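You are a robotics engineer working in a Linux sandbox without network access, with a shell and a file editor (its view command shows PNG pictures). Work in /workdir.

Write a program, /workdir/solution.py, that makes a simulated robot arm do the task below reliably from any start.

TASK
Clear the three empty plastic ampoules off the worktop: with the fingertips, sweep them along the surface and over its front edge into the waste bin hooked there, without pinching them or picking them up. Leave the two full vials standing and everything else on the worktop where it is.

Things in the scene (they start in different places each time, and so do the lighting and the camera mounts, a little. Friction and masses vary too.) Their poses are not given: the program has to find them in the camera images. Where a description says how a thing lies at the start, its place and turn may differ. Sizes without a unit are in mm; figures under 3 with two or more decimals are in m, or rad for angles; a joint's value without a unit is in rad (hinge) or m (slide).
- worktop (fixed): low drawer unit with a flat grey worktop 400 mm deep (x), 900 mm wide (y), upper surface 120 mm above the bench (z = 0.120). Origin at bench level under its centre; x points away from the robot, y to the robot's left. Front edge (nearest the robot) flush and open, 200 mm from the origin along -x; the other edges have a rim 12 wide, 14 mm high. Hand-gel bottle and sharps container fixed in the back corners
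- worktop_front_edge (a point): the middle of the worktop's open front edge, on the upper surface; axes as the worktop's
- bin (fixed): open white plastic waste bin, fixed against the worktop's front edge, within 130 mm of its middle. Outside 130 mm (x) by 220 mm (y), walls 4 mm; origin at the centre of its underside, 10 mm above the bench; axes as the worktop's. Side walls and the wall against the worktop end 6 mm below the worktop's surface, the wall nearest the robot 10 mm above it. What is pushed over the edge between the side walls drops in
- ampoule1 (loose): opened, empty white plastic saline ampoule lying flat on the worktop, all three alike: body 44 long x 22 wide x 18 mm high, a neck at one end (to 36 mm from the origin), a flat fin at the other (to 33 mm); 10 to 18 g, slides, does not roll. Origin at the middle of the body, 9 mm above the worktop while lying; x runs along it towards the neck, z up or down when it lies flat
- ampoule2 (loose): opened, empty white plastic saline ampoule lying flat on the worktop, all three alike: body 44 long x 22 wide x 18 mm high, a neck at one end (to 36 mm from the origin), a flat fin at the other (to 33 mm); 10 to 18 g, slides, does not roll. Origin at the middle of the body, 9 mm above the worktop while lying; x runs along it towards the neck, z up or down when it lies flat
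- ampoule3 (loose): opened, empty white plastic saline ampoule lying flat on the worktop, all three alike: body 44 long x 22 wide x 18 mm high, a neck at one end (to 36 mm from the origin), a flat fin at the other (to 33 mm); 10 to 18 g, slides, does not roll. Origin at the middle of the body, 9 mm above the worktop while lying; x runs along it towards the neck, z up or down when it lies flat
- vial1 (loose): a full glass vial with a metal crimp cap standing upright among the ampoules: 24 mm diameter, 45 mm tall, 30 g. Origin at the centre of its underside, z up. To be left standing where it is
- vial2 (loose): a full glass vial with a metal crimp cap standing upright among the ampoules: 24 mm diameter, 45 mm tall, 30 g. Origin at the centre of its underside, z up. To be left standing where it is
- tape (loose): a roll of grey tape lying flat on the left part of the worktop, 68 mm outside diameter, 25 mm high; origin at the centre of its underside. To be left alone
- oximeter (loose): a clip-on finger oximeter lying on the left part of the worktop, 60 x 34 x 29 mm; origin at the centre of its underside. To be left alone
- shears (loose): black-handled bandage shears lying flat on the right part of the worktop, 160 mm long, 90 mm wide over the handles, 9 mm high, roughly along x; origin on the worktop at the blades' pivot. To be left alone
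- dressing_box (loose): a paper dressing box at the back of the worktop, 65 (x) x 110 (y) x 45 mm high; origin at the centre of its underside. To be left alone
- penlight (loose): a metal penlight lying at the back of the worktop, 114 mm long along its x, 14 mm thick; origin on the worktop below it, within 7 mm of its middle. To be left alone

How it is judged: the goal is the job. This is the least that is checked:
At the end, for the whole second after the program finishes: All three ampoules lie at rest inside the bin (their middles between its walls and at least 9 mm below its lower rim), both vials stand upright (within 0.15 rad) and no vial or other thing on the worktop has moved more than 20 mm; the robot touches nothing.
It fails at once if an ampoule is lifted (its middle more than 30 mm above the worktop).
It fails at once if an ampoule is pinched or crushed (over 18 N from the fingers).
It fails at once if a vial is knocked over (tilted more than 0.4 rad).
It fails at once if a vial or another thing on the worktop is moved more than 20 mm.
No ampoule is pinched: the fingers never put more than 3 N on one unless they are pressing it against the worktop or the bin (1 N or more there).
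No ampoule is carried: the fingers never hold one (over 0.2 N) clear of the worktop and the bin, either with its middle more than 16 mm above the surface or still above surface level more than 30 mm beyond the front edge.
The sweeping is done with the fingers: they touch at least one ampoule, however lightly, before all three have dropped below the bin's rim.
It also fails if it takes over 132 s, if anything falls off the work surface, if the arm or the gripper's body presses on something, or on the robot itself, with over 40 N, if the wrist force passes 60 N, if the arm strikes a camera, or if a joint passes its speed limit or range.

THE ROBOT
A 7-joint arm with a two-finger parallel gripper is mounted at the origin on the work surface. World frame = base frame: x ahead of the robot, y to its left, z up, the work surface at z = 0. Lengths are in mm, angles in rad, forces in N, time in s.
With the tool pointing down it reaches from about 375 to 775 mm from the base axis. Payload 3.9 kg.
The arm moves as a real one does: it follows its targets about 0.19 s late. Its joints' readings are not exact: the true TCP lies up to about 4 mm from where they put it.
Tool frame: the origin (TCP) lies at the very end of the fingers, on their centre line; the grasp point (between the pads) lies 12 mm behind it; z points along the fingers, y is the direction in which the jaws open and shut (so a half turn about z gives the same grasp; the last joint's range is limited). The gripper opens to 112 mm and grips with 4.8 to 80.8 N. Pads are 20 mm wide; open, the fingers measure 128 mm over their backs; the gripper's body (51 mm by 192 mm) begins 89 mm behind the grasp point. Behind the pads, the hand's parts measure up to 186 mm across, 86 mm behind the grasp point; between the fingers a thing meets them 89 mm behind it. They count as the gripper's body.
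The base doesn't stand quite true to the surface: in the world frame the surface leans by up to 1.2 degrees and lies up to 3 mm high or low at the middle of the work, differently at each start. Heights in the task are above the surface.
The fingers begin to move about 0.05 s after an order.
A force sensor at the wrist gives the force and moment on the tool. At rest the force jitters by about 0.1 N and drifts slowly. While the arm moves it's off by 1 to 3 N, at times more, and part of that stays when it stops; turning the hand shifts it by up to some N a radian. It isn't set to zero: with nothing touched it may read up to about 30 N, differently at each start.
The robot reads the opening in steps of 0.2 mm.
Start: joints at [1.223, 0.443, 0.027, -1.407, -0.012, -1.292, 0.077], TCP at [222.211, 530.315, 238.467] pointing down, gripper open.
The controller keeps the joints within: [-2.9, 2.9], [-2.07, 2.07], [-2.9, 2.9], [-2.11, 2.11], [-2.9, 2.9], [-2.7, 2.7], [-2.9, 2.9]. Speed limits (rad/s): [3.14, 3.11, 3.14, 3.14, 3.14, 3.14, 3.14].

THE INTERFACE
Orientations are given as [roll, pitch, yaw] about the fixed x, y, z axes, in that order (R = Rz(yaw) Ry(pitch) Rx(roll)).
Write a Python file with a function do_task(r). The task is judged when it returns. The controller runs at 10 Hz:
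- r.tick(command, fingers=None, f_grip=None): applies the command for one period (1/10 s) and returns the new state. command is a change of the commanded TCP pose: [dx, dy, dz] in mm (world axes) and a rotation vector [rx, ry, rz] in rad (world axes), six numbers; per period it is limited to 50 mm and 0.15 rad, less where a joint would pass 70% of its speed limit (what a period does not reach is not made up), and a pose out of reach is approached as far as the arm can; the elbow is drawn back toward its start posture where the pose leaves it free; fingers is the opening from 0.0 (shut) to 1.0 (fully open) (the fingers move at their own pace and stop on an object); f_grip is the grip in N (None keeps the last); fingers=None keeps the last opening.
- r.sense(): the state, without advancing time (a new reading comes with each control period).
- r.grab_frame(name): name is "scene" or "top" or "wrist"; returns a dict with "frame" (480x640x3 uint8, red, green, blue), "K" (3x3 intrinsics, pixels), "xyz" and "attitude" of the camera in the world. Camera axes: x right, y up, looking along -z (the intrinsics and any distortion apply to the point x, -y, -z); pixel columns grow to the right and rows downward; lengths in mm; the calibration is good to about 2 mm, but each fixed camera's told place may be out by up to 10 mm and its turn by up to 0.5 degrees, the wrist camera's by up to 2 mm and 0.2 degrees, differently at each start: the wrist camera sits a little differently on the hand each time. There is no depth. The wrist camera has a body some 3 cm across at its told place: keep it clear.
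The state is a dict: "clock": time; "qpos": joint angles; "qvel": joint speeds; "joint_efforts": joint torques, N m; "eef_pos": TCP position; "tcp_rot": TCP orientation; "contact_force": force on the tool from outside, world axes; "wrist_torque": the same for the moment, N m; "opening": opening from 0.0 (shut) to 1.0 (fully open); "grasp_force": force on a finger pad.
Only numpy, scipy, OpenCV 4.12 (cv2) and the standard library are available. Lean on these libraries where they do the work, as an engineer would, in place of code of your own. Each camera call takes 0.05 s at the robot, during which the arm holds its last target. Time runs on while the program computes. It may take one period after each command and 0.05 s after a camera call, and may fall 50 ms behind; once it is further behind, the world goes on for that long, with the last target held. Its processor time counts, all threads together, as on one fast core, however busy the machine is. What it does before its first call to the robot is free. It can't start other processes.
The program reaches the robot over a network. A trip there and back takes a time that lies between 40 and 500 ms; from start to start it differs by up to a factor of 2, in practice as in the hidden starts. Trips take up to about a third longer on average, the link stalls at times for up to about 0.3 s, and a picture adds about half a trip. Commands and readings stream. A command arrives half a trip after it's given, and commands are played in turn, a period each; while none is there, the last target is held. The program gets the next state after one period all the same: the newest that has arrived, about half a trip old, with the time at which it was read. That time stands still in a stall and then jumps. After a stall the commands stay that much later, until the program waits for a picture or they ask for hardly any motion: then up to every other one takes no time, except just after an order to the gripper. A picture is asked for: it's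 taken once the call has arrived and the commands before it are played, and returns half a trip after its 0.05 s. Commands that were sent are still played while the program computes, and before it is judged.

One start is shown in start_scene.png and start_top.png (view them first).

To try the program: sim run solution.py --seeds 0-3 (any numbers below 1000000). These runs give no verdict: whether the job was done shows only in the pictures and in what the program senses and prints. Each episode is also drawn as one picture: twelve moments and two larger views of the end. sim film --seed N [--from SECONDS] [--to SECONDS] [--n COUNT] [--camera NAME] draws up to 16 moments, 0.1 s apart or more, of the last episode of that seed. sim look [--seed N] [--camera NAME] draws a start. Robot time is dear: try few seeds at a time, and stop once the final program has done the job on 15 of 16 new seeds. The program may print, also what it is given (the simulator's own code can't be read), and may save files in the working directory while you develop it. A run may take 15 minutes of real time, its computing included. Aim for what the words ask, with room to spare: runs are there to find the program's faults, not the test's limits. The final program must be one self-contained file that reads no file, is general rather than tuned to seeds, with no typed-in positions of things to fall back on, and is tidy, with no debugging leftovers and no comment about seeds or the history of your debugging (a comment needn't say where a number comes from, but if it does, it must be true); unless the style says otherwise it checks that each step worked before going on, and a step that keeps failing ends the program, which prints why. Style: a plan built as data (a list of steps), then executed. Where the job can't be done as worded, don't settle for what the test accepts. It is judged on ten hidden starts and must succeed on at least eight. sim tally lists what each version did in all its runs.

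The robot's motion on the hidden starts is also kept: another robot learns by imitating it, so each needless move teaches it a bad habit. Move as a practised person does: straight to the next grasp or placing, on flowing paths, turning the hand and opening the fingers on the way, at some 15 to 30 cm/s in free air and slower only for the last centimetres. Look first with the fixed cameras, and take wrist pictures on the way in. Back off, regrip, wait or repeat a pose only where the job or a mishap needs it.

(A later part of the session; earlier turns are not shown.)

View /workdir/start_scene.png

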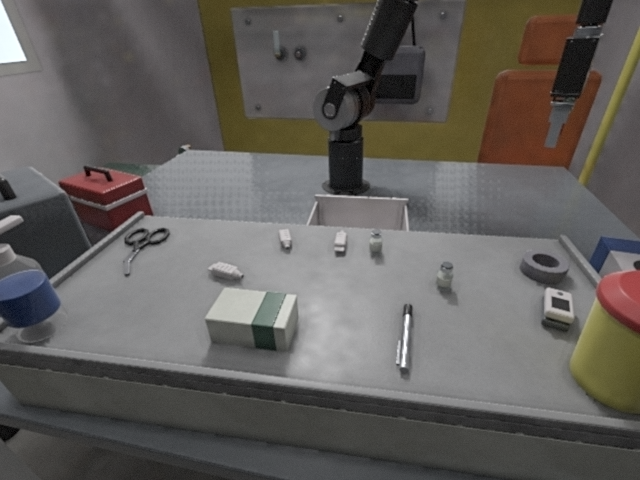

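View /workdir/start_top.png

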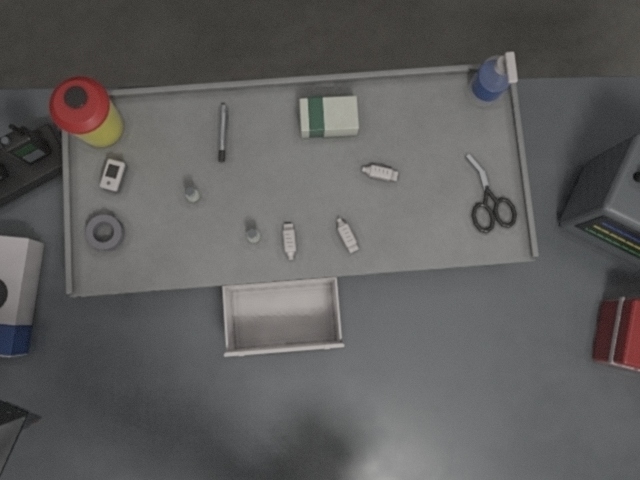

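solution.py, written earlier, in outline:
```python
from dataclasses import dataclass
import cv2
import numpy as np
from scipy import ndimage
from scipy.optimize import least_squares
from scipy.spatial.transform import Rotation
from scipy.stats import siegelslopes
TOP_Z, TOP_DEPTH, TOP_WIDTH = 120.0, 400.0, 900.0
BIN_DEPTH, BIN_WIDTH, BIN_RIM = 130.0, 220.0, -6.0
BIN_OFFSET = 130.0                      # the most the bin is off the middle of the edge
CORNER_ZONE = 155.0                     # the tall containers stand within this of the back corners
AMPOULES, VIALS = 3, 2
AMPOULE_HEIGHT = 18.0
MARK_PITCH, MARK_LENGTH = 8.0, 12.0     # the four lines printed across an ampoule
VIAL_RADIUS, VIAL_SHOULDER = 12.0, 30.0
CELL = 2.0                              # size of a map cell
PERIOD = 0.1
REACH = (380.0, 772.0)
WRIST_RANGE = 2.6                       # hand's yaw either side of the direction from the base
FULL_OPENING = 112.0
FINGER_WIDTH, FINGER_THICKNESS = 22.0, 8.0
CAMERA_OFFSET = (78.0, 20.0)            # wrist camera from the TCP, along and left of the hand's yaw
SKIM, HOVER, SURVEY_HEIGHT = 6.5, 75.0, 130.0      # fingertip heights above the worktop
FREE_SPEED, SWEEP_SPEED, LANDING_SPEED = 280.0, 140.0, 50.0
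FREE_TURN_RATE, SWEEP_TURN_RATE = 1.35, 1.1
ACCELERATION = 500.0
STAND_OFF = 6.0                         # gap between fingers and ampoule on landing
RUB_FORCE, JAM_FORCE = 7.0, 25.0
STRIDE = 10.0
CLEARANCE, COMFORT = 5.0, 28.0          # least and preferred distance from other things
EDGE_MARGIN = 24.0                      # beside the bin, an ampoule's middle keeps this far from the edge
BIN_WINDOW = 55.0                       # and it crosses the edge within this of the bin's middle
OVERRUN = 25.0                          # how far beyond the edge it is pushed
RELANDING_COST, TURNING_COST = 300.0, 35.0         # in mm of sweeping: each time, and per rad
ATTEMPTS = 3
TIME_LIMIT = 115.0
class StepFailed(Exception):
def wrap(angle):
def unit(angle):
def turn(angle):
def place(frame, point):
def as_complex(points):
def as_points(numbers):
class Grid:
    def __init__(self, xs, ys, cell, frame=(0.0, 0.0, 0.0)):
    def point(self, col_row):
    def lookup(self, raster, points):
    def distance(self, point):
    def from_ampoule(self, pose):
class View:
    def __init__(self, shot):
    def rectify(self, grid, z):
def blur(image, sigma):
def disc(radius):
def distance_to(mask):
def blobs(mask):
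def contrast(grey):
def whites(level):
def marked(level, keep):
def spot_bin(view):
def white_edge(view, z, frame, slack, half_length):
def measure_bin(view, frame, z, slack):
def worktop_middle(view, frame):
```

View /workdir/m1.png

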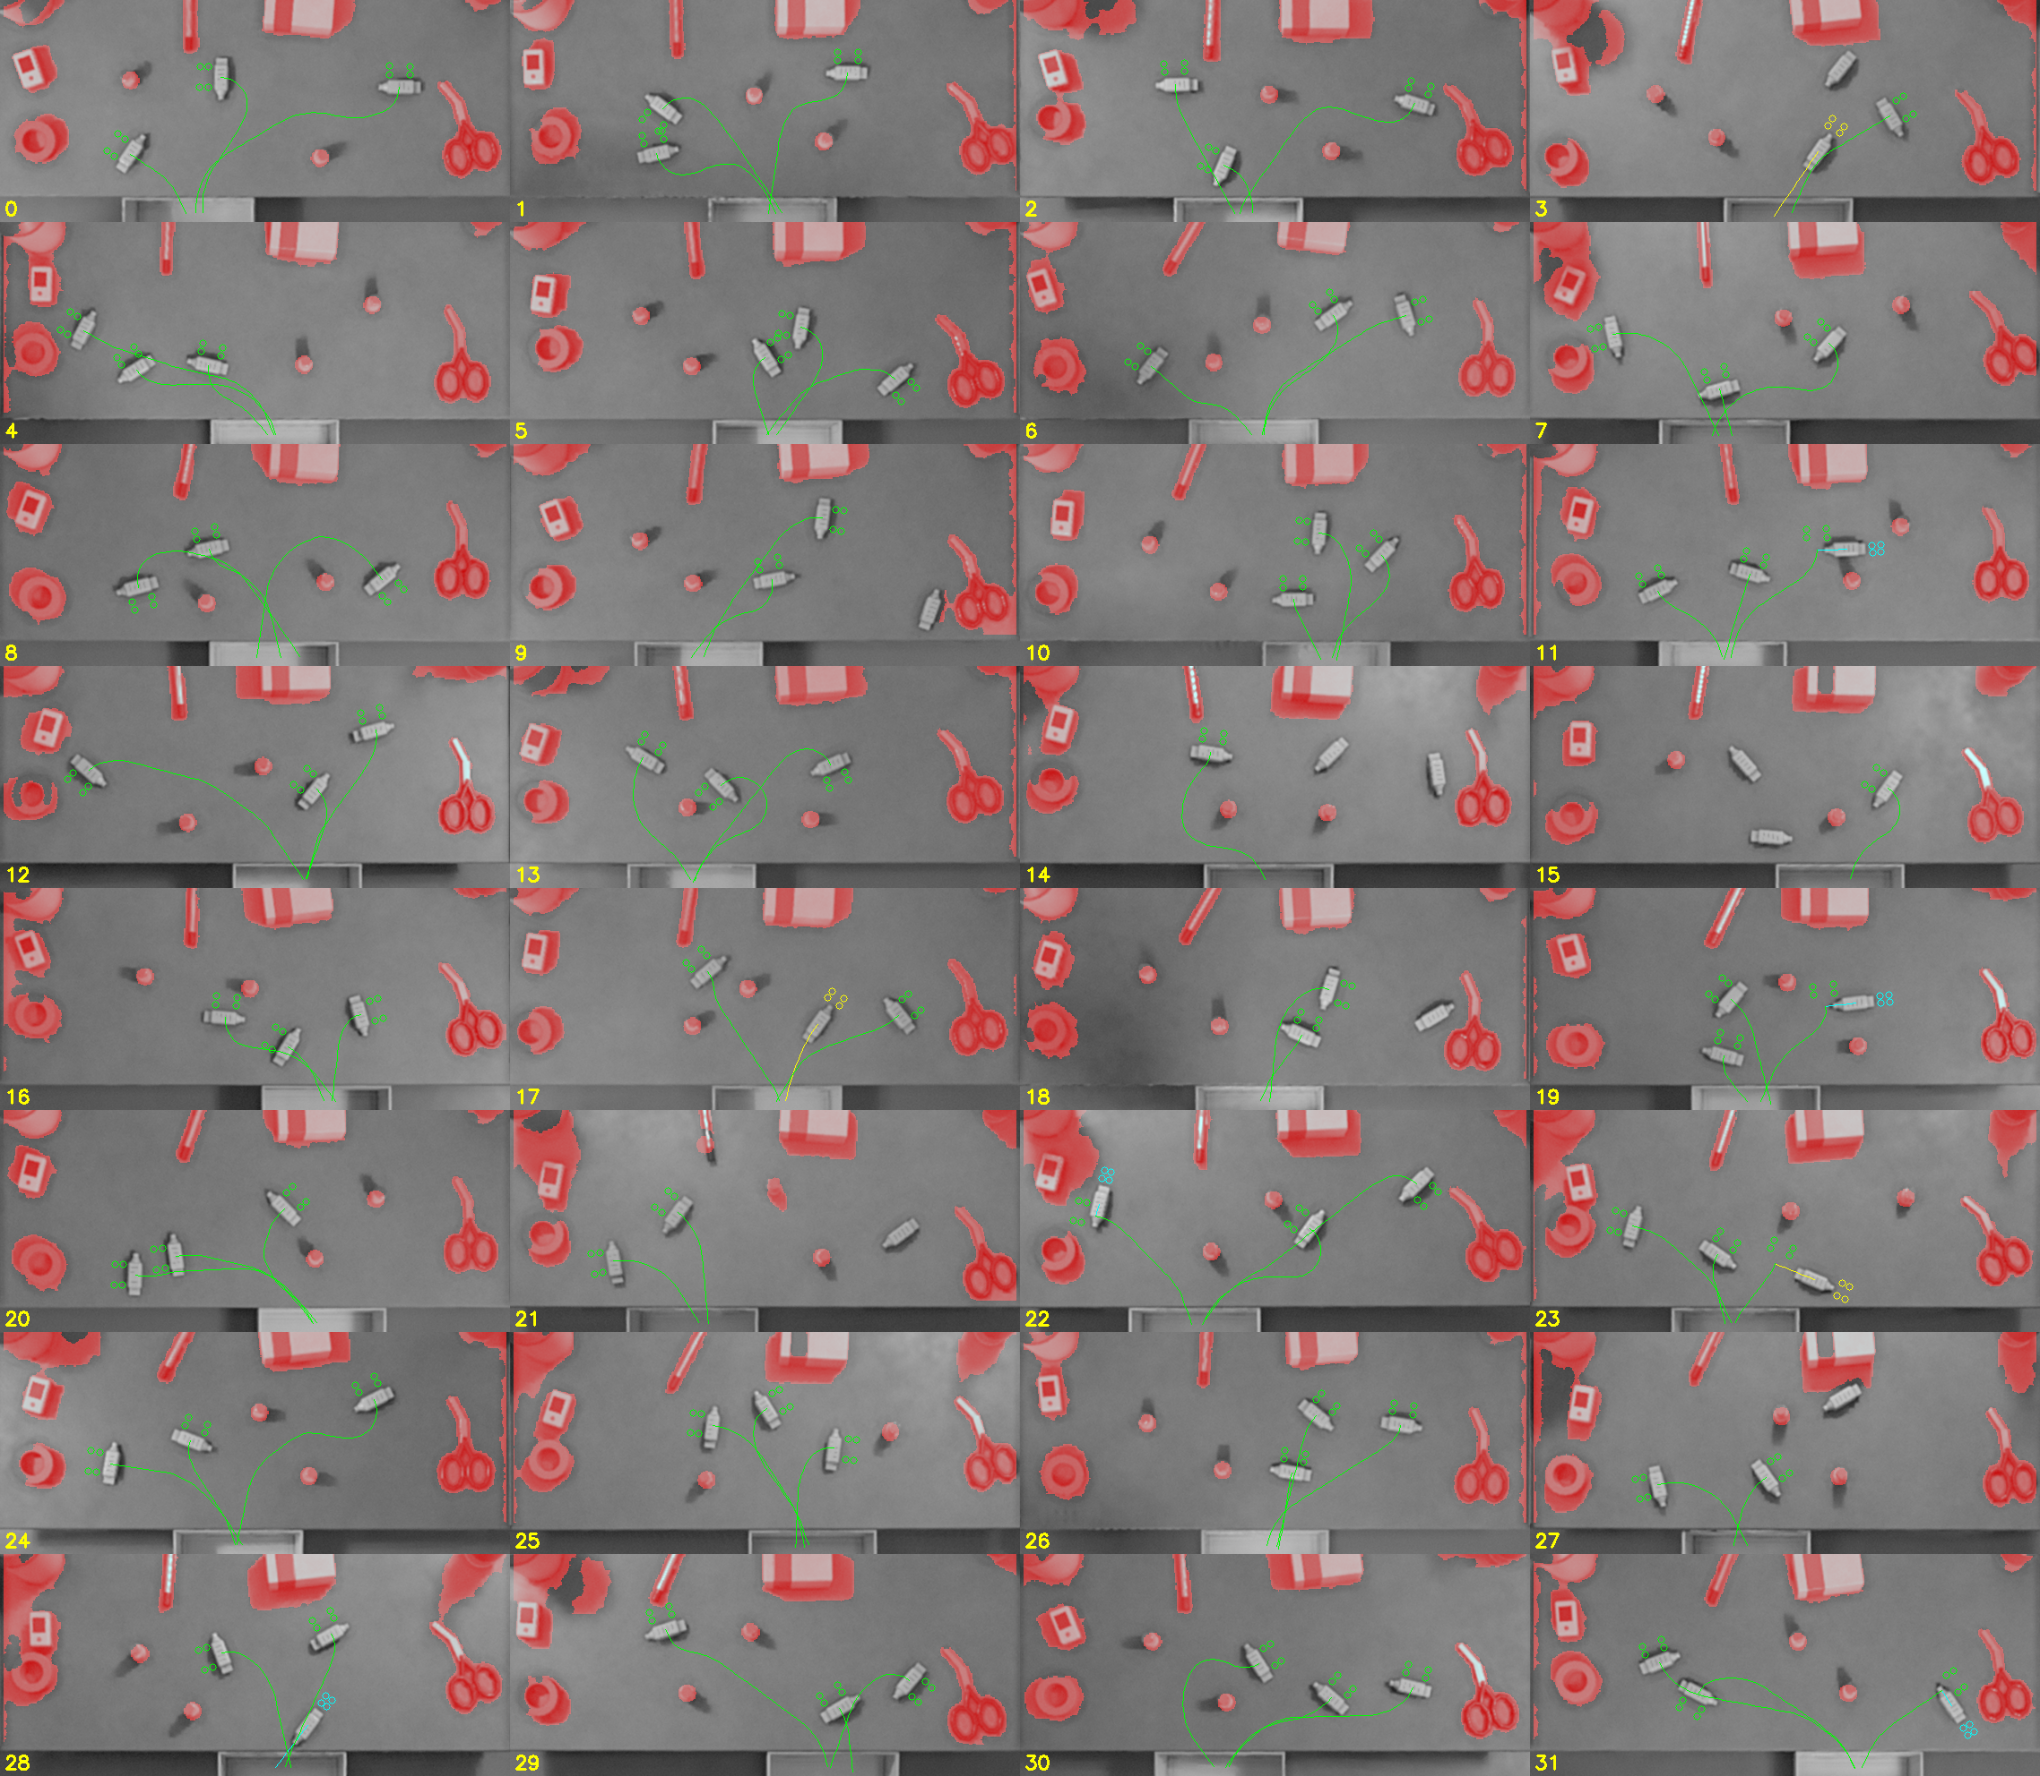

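```bash
cd /workdir; mkdir -p logs; cat > wrap.txt <<'E'

import pickle as _pk, os as _os, time as _t
_do = do_task
class _R:
    def __init__(s, r): s.r=r; s.log=[]; s.pics=[]; s.clock=0
    def sense(s): return s.r.sense()
    def tick(s, c, fingers=None, f_grip=None):
        st=s.r.tick(c, fingers=fingers); s.log.append((np.array(c),st)); s.clock=st['clock']; return st
    def grab_frame(s, n):
        f=s.r.grab_frame(n); s.pics.append(dict(f,name=n,tick=len(s.log))); return f
_cur={}
for _n in ('survey','look','sweep','confirm','replan'):
    def _mk(n,f):
        def g(self,step,rest):
            t=self.arm.state['clock']; k=len(_cur['r'].log); out=f(self,step,rest); w=self.worktop
            extra=''
            if n in('look','survey'): extra='misfits %s lean %s z %.1f match %s'%([round(float(x.misfit(w.plane)),1) for x in w.gauges],(w.plane[:2]*57.3).round(2),w.height(w.to_world((0,0))),[round(abs(w.origin+w.axis*a-b),1) for a,b in w.matches])
            if n=='look': extra+=' pose %s was %s'%(w.ampoules[step.ampoule].round(2),(step.stroke.track[0]+[0,0,step.stroke.neck]).round(2))
            if n=='sweep':
                F=np.array([l[1]['contact_force'] for l in _cur['r'].log[k:]]); extra='%s n=%d Fz %.1f'%(step.stroke.push.name,len(step.stroke.track),(F[:,2]-F[0,2]).max())
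            print('%.1f %s %s %s'%(t,n,step.ampoule,extra.replace('np.float64','')))
            _cur['ev'].append((n,k,len(_cur['r'].log),w.plane.copy(),None if step.stroke is None else w.to_world(step.stroke.track[:,:2])))
            return out
        return g
    setattr(Job,_n,_mk(_n,getattr(Job,_n)))
def do_task(r):
    R=_R(r); _cur['r']=R; _cur['ev']=[]
    try: _do(R)
    finally:
        name='/workdir/logs/%04d.pkl'%(int(abs(R.pics[0]['xyz'][0])*1000)%10000); print(name)
        _pk.dump((R.log,R.pics,_cur['ev']),open(name,'wb'))
E
cat solution.py wrap.txt > dev.py; time sim run dev.py --seeds 0
```

```text
seed 0: ran (13.23 s, 0.18 s of it while the program computed)
  peaks (forces smoothed over 0.04 s; joint_speed as a share of its limit): {'wrist_N': 0.96, 'joint_speed': 0.3}
  printed:
    0.9 survey None misfits [-0.0] lean [ 0. -0.] z 126.3 match [(0.0)]
    3.8 look 2 misfits [-0.2, 0.2] lean [0.19 0.15] z 126.7 match [(1.6), (1.6)] pose [72.71 92.54 -0.57] was [72.91 94.15 -0.58]
    5.7 sweep 2 side n=14 Fz 0.8
    An ampoule stayed on the worktop; going back for it.
    8.8 confirm 2 
    Trying look again: the wrist camera shows no ampoule where one should be.
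    Trying look again: the wrist camera shows no ampoule where one should be.
    Stopped: look keeps failing: the wrist camera shows no ampoule where one should be.
    /workdir/logs/0112.pkl
seed 0 drawn, picture: /workdir/pics/film_4_0.png
1 run

real	0m45.911s
user	0m0.060s
sys	0m0.011s
```

View /workdir/pics/film_4_0.png

```bash
cd /workdir; cat > t5.py <<'E'
import sys,pickle
from solution import *
log,pics,ev=pickle.load(open(sys.argv[1],'rb'))
im=[p['frame'][...,::-1] for p in pics[1:]][:9]; im+=[im[0]*0]*(-len(im)%3)
cv2.imwrite('m1.png',np.vstack([np.hstack(im[i:i+3]) for i in range(0,len(im),3)]))
w=Worktop(View(pics[0])); W=Watch(View(pics[1]),w); L=[]
print(w.ampoules, W.grid.frame-w.grid.frame)
for p in pics:
    if p['name']=='scene':
        v=View(p); lev=contrast(v.rectify(W.grid,138)); print(W.ampoules(v))
        x=np.repeat(np.clip(128+lev*200,0,255)[...,None],3,2).astype('u1'); x[~W.watched,0]=200; x[whites(lev)&W.watched,2]=255
        L.append(cv2.resize(np.rot90(x[::-1],1),None,fx=2,fy=2))
cv2.imwrite('m2.png',np.vstack(L))
E
python3 t5.py logs/0112.pkl
```

View /workdir/m2.png

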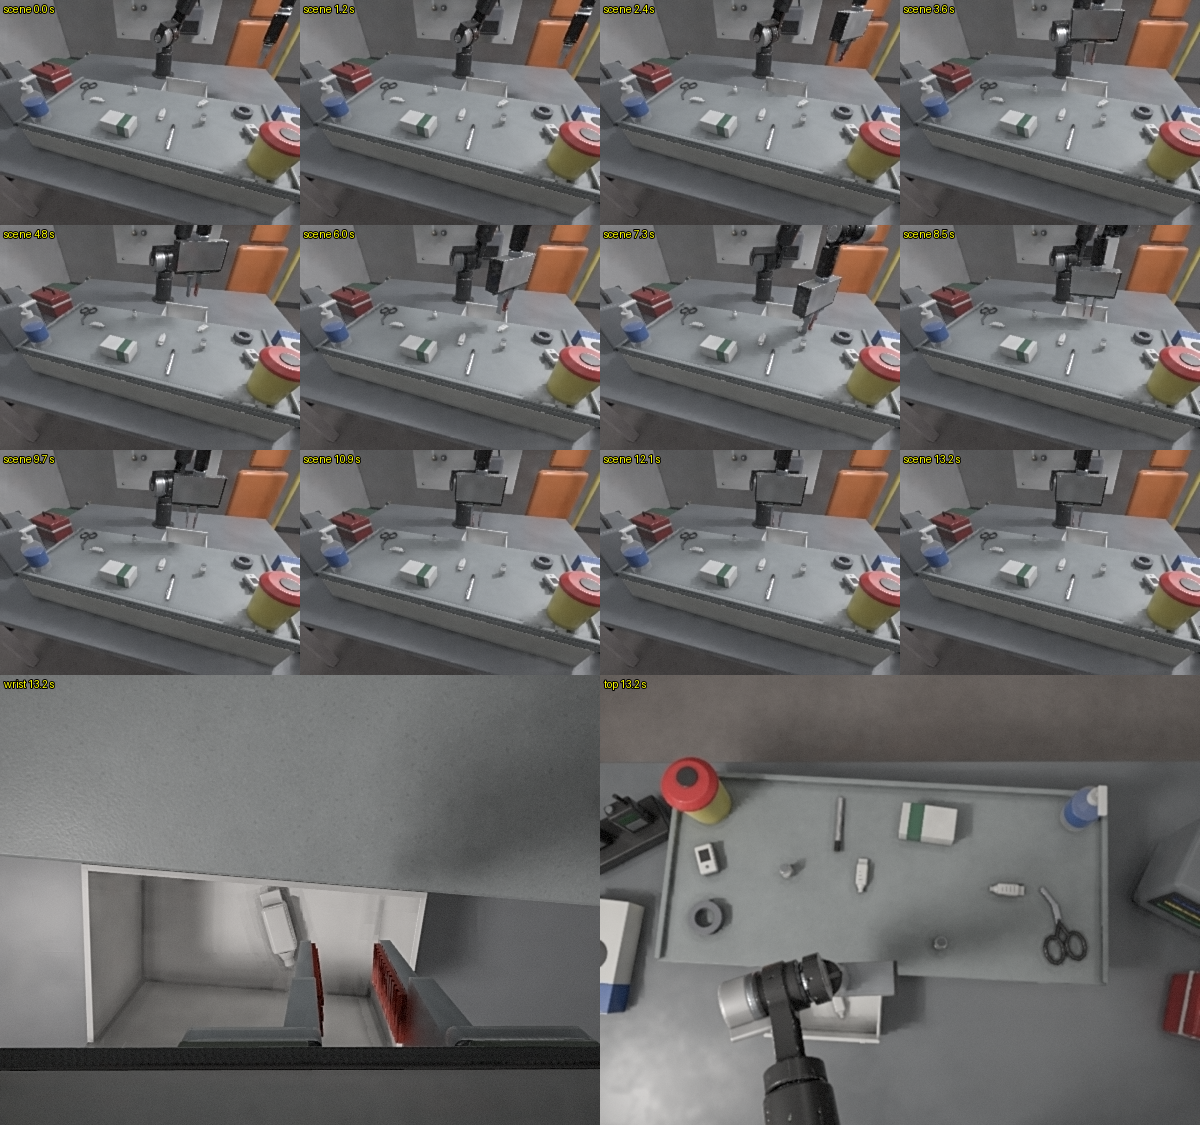

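```text
{0: array([199.9932641 , -56.90621351,   3.12366727]), 1: array([ 183.35667814, -353.34391514,    1.5474494 ]), 2: array([72.90648767, 94.14690229, -0.58348951])} [-18.46848575  -6.84945502   0.        ]
[array([ 185.71779141, -352.67484663]), array([191.1875   , -55.4296875]), array([61.44051447, 96.70096463])]
[array([ 186.51704545, -352.22727273]), array([ 12.08333333, -45.83333333]), array([190.89705882, -55.13235294])]
```

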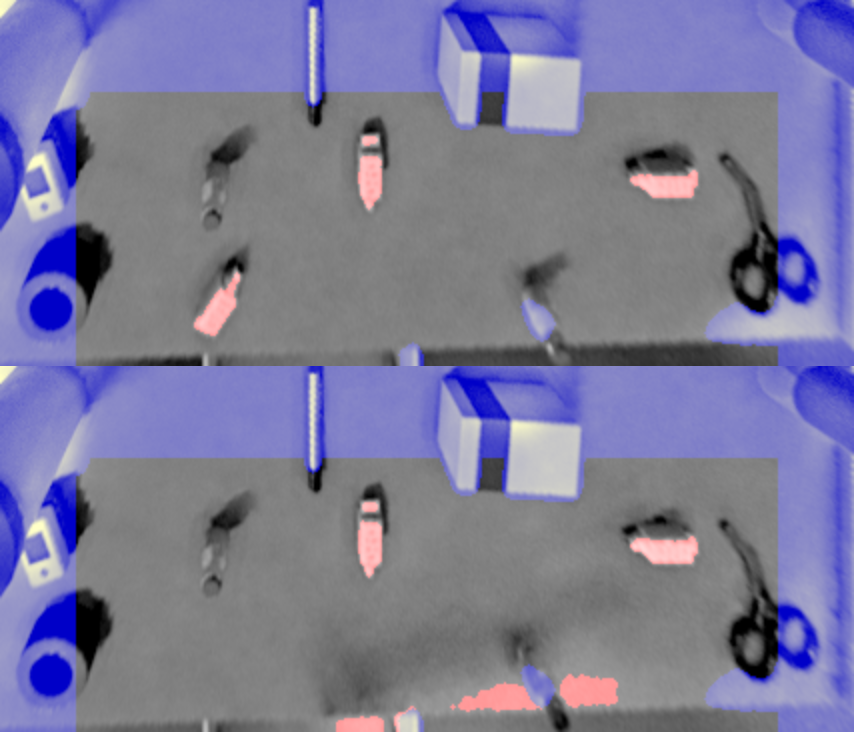

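```bash
cd /workdir; cat solution.py > exp.py; cat >> exp.py <<'E'

def do_task(r):
    J=Job(r); top=J.worktop
    steps=plan_clearing(top,0.0)
    J.survey(None,steps)
    n=steps[0].ampoule
    def measure():
        pose=top.ampoules[n]; yaw=J.hand
        J.fly_to(J.above(pose[:2]-40*unit(yaw),HOVER,yaw),None)
        view,guess=J.arm.picture('wrist'),top.to_world(pose[:2]); z=top.height(guess)
        g=Gauge.through(view,measure_ampoule(view,guess,z,40,np.arange(0,np.pi,np.pi/16)),z,24,18); top.add_gauge(g)
        ends=g.points(top.plane)[:,:2]
        if n in top.undisturbed: top.add_match(pose[:2],ends.mean(0)); top.undisturbed.remove(n)
        a,b=top.to_map(ends); top.ampoules[n]=np.array([*(a+b)/2,np.angle(as_complex(a-b))]); return round(g.misfit(top.plane),1)
    measure()
    tests=[(0,45,12,0),(0,32,9,0),(0,24,7,0),(1,1e9,10,0),(2,1e9,10,0),(1,100,10,0),(2,150,10,0),(0,1e9,9,0.35),(0,1e9,9,0.55),(0,32,9,0),(1,60,9,0),(2,90,9,0),(0,24,7,0),(2,1e9,10,0),(0,18,5,0)]
    for pi,R,N,crab in tests:
        if J.arm.state['clock']>118: break
        ro=Router(top,[p for k,p in top.ampoules.items() if k!=n]); pose=top.ampoules[n]; best=None
        nodes=ro.land(as_complex(pose)[None],pose[2],J.hand,0.,-1,[pi],6)
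        for nd in nodes:
            for sg in (1,-1):
                h=nd['heading']+sg*np.arange(N+1)*10/R; at=nd['at']+np.r_[0,np.cumsum(10*np.exp(1j*((h[1:]+h[:-1])/2+sg*crab)))]
                nn=np.repeat(nd[None],N+1); nn['at']=at; nn['heading']=h
                if ro.room(at,h,nn['push'],slice(None)).min()>12 and at.real.min()>40 and ro.hand_fits(nn,50).all():
                    c=abs(at[-1]-(130+0j))+10*abs(nd['heading']+nd['yaw']-J.hand)
                    if best is None or c<best[0]: best=(c,Stroke(PUSHES[pi],np.c_[at.real,at.imag,h],nd['yaw'],nd['neck']),sg)
        if best is None: print('skip',pi,R); continue
        st=best[1]; J.sweep(Step('sweep',n,st),[]); pred=top.ampoules[n].copy(); m=measure(); d=top.ampoules[n]-pred
        print(PUSHES[pi].name,'R',R,'len',N*10,'crab',crab,'sign',best[2],'ahead,left',(d[:2]@turn(st.track[-1,2])).round(1),'ang %.2f'%wrap(d[2]),'misfit',m,'lean',(top.plane[:2]*57.3).round(2),'t',J.arm.state['clock'])
E
time sim run exp.py --seeds 26
```

```text
seed 26: ran (73.72 s, 0.23 s of it while the program computed)
  peaks (forces smoothed over 0.04 s; joint_speed as a share of its limit): {'wrist_N': 1.12, 'joint_speed': 0.41}
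  printed:
    side R 45 len 120 crab 0 sign 1 ahead,left [-6.2  0.2] ang -0.04 misfit 0.1 lean [-0.47  0.18] t 12.1167
    skip 0 32
    skip 0 24
    neck R 1000000000.0 len 100 crab 0 sign -1 ahead,left [-9.8  0.5] ang -0.08 misfit -0.1 lean [-0.48  0.16] t 18.2833
    fin R 1000000000.0 len 100 crab 0 sign 1 ahead,left [-3.2  2.5] ang -0.01 misfit 0.6 lean [-0.47  0.15] t 24.1333
    neck R 100 len 100 crab 0 sign 1 ahead,left [-8.7 -1.6] ang -0.07 misfit 0.1 lean [-0.46  0.15] t 29.2333
    fin R 150 len 100 crab 0 sign -1 ahead,left [-0.6 -0.6] ang 0.00 misfit 0.7 lean [-0.4   0.06] t 35.2667
    side R 1000000000.0 len 90 crab 0.35 sign 1 ahead,left [-8.4 -0.6] ang -0.00 misfit 0.4 lean [-0.31 -0.02] t 40.7667
    side R 1000000000.0 len 90 crab 0.55 sign 1 ahead,left [-2.3 -8.2] ang 0.02 misfit -1.6 lean [-0.35  0.03] t 45.3333
    side R 32 len 90 crab 0 sign 1 ahead,left [-6.2  2.9] ang -0.11 misfit -0.1 lean [-0.35  0.02] t 51.2583
    neck R 60 len 90 crab 0 sign 1 ahead,left [-4.3 -3.7] ang -0.14 misfit 0.8 lean [-0.24 -0.15] t 58.4583
    skip 2 90
    side R 24 len 70 crab 0 sign -1 ahead,left [-1.4 -6.2] ang 0.06 misfit 0.5 lean [-0.25 -0.14] t 66.4083
    skip 2 1000000000.0
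    side R 18 len 50 crab 0 sign 1 ahead,left [-2.7 -0.4] ang -0.23 misfit 0.5 lean [-0.22 -0.2 ] t 72.225
seed 26 drawn, picture: /workdir/pics/film_5_26.png
1 run

real	3m46.143s
user	0m0.060s
sys	0m0.025s
```

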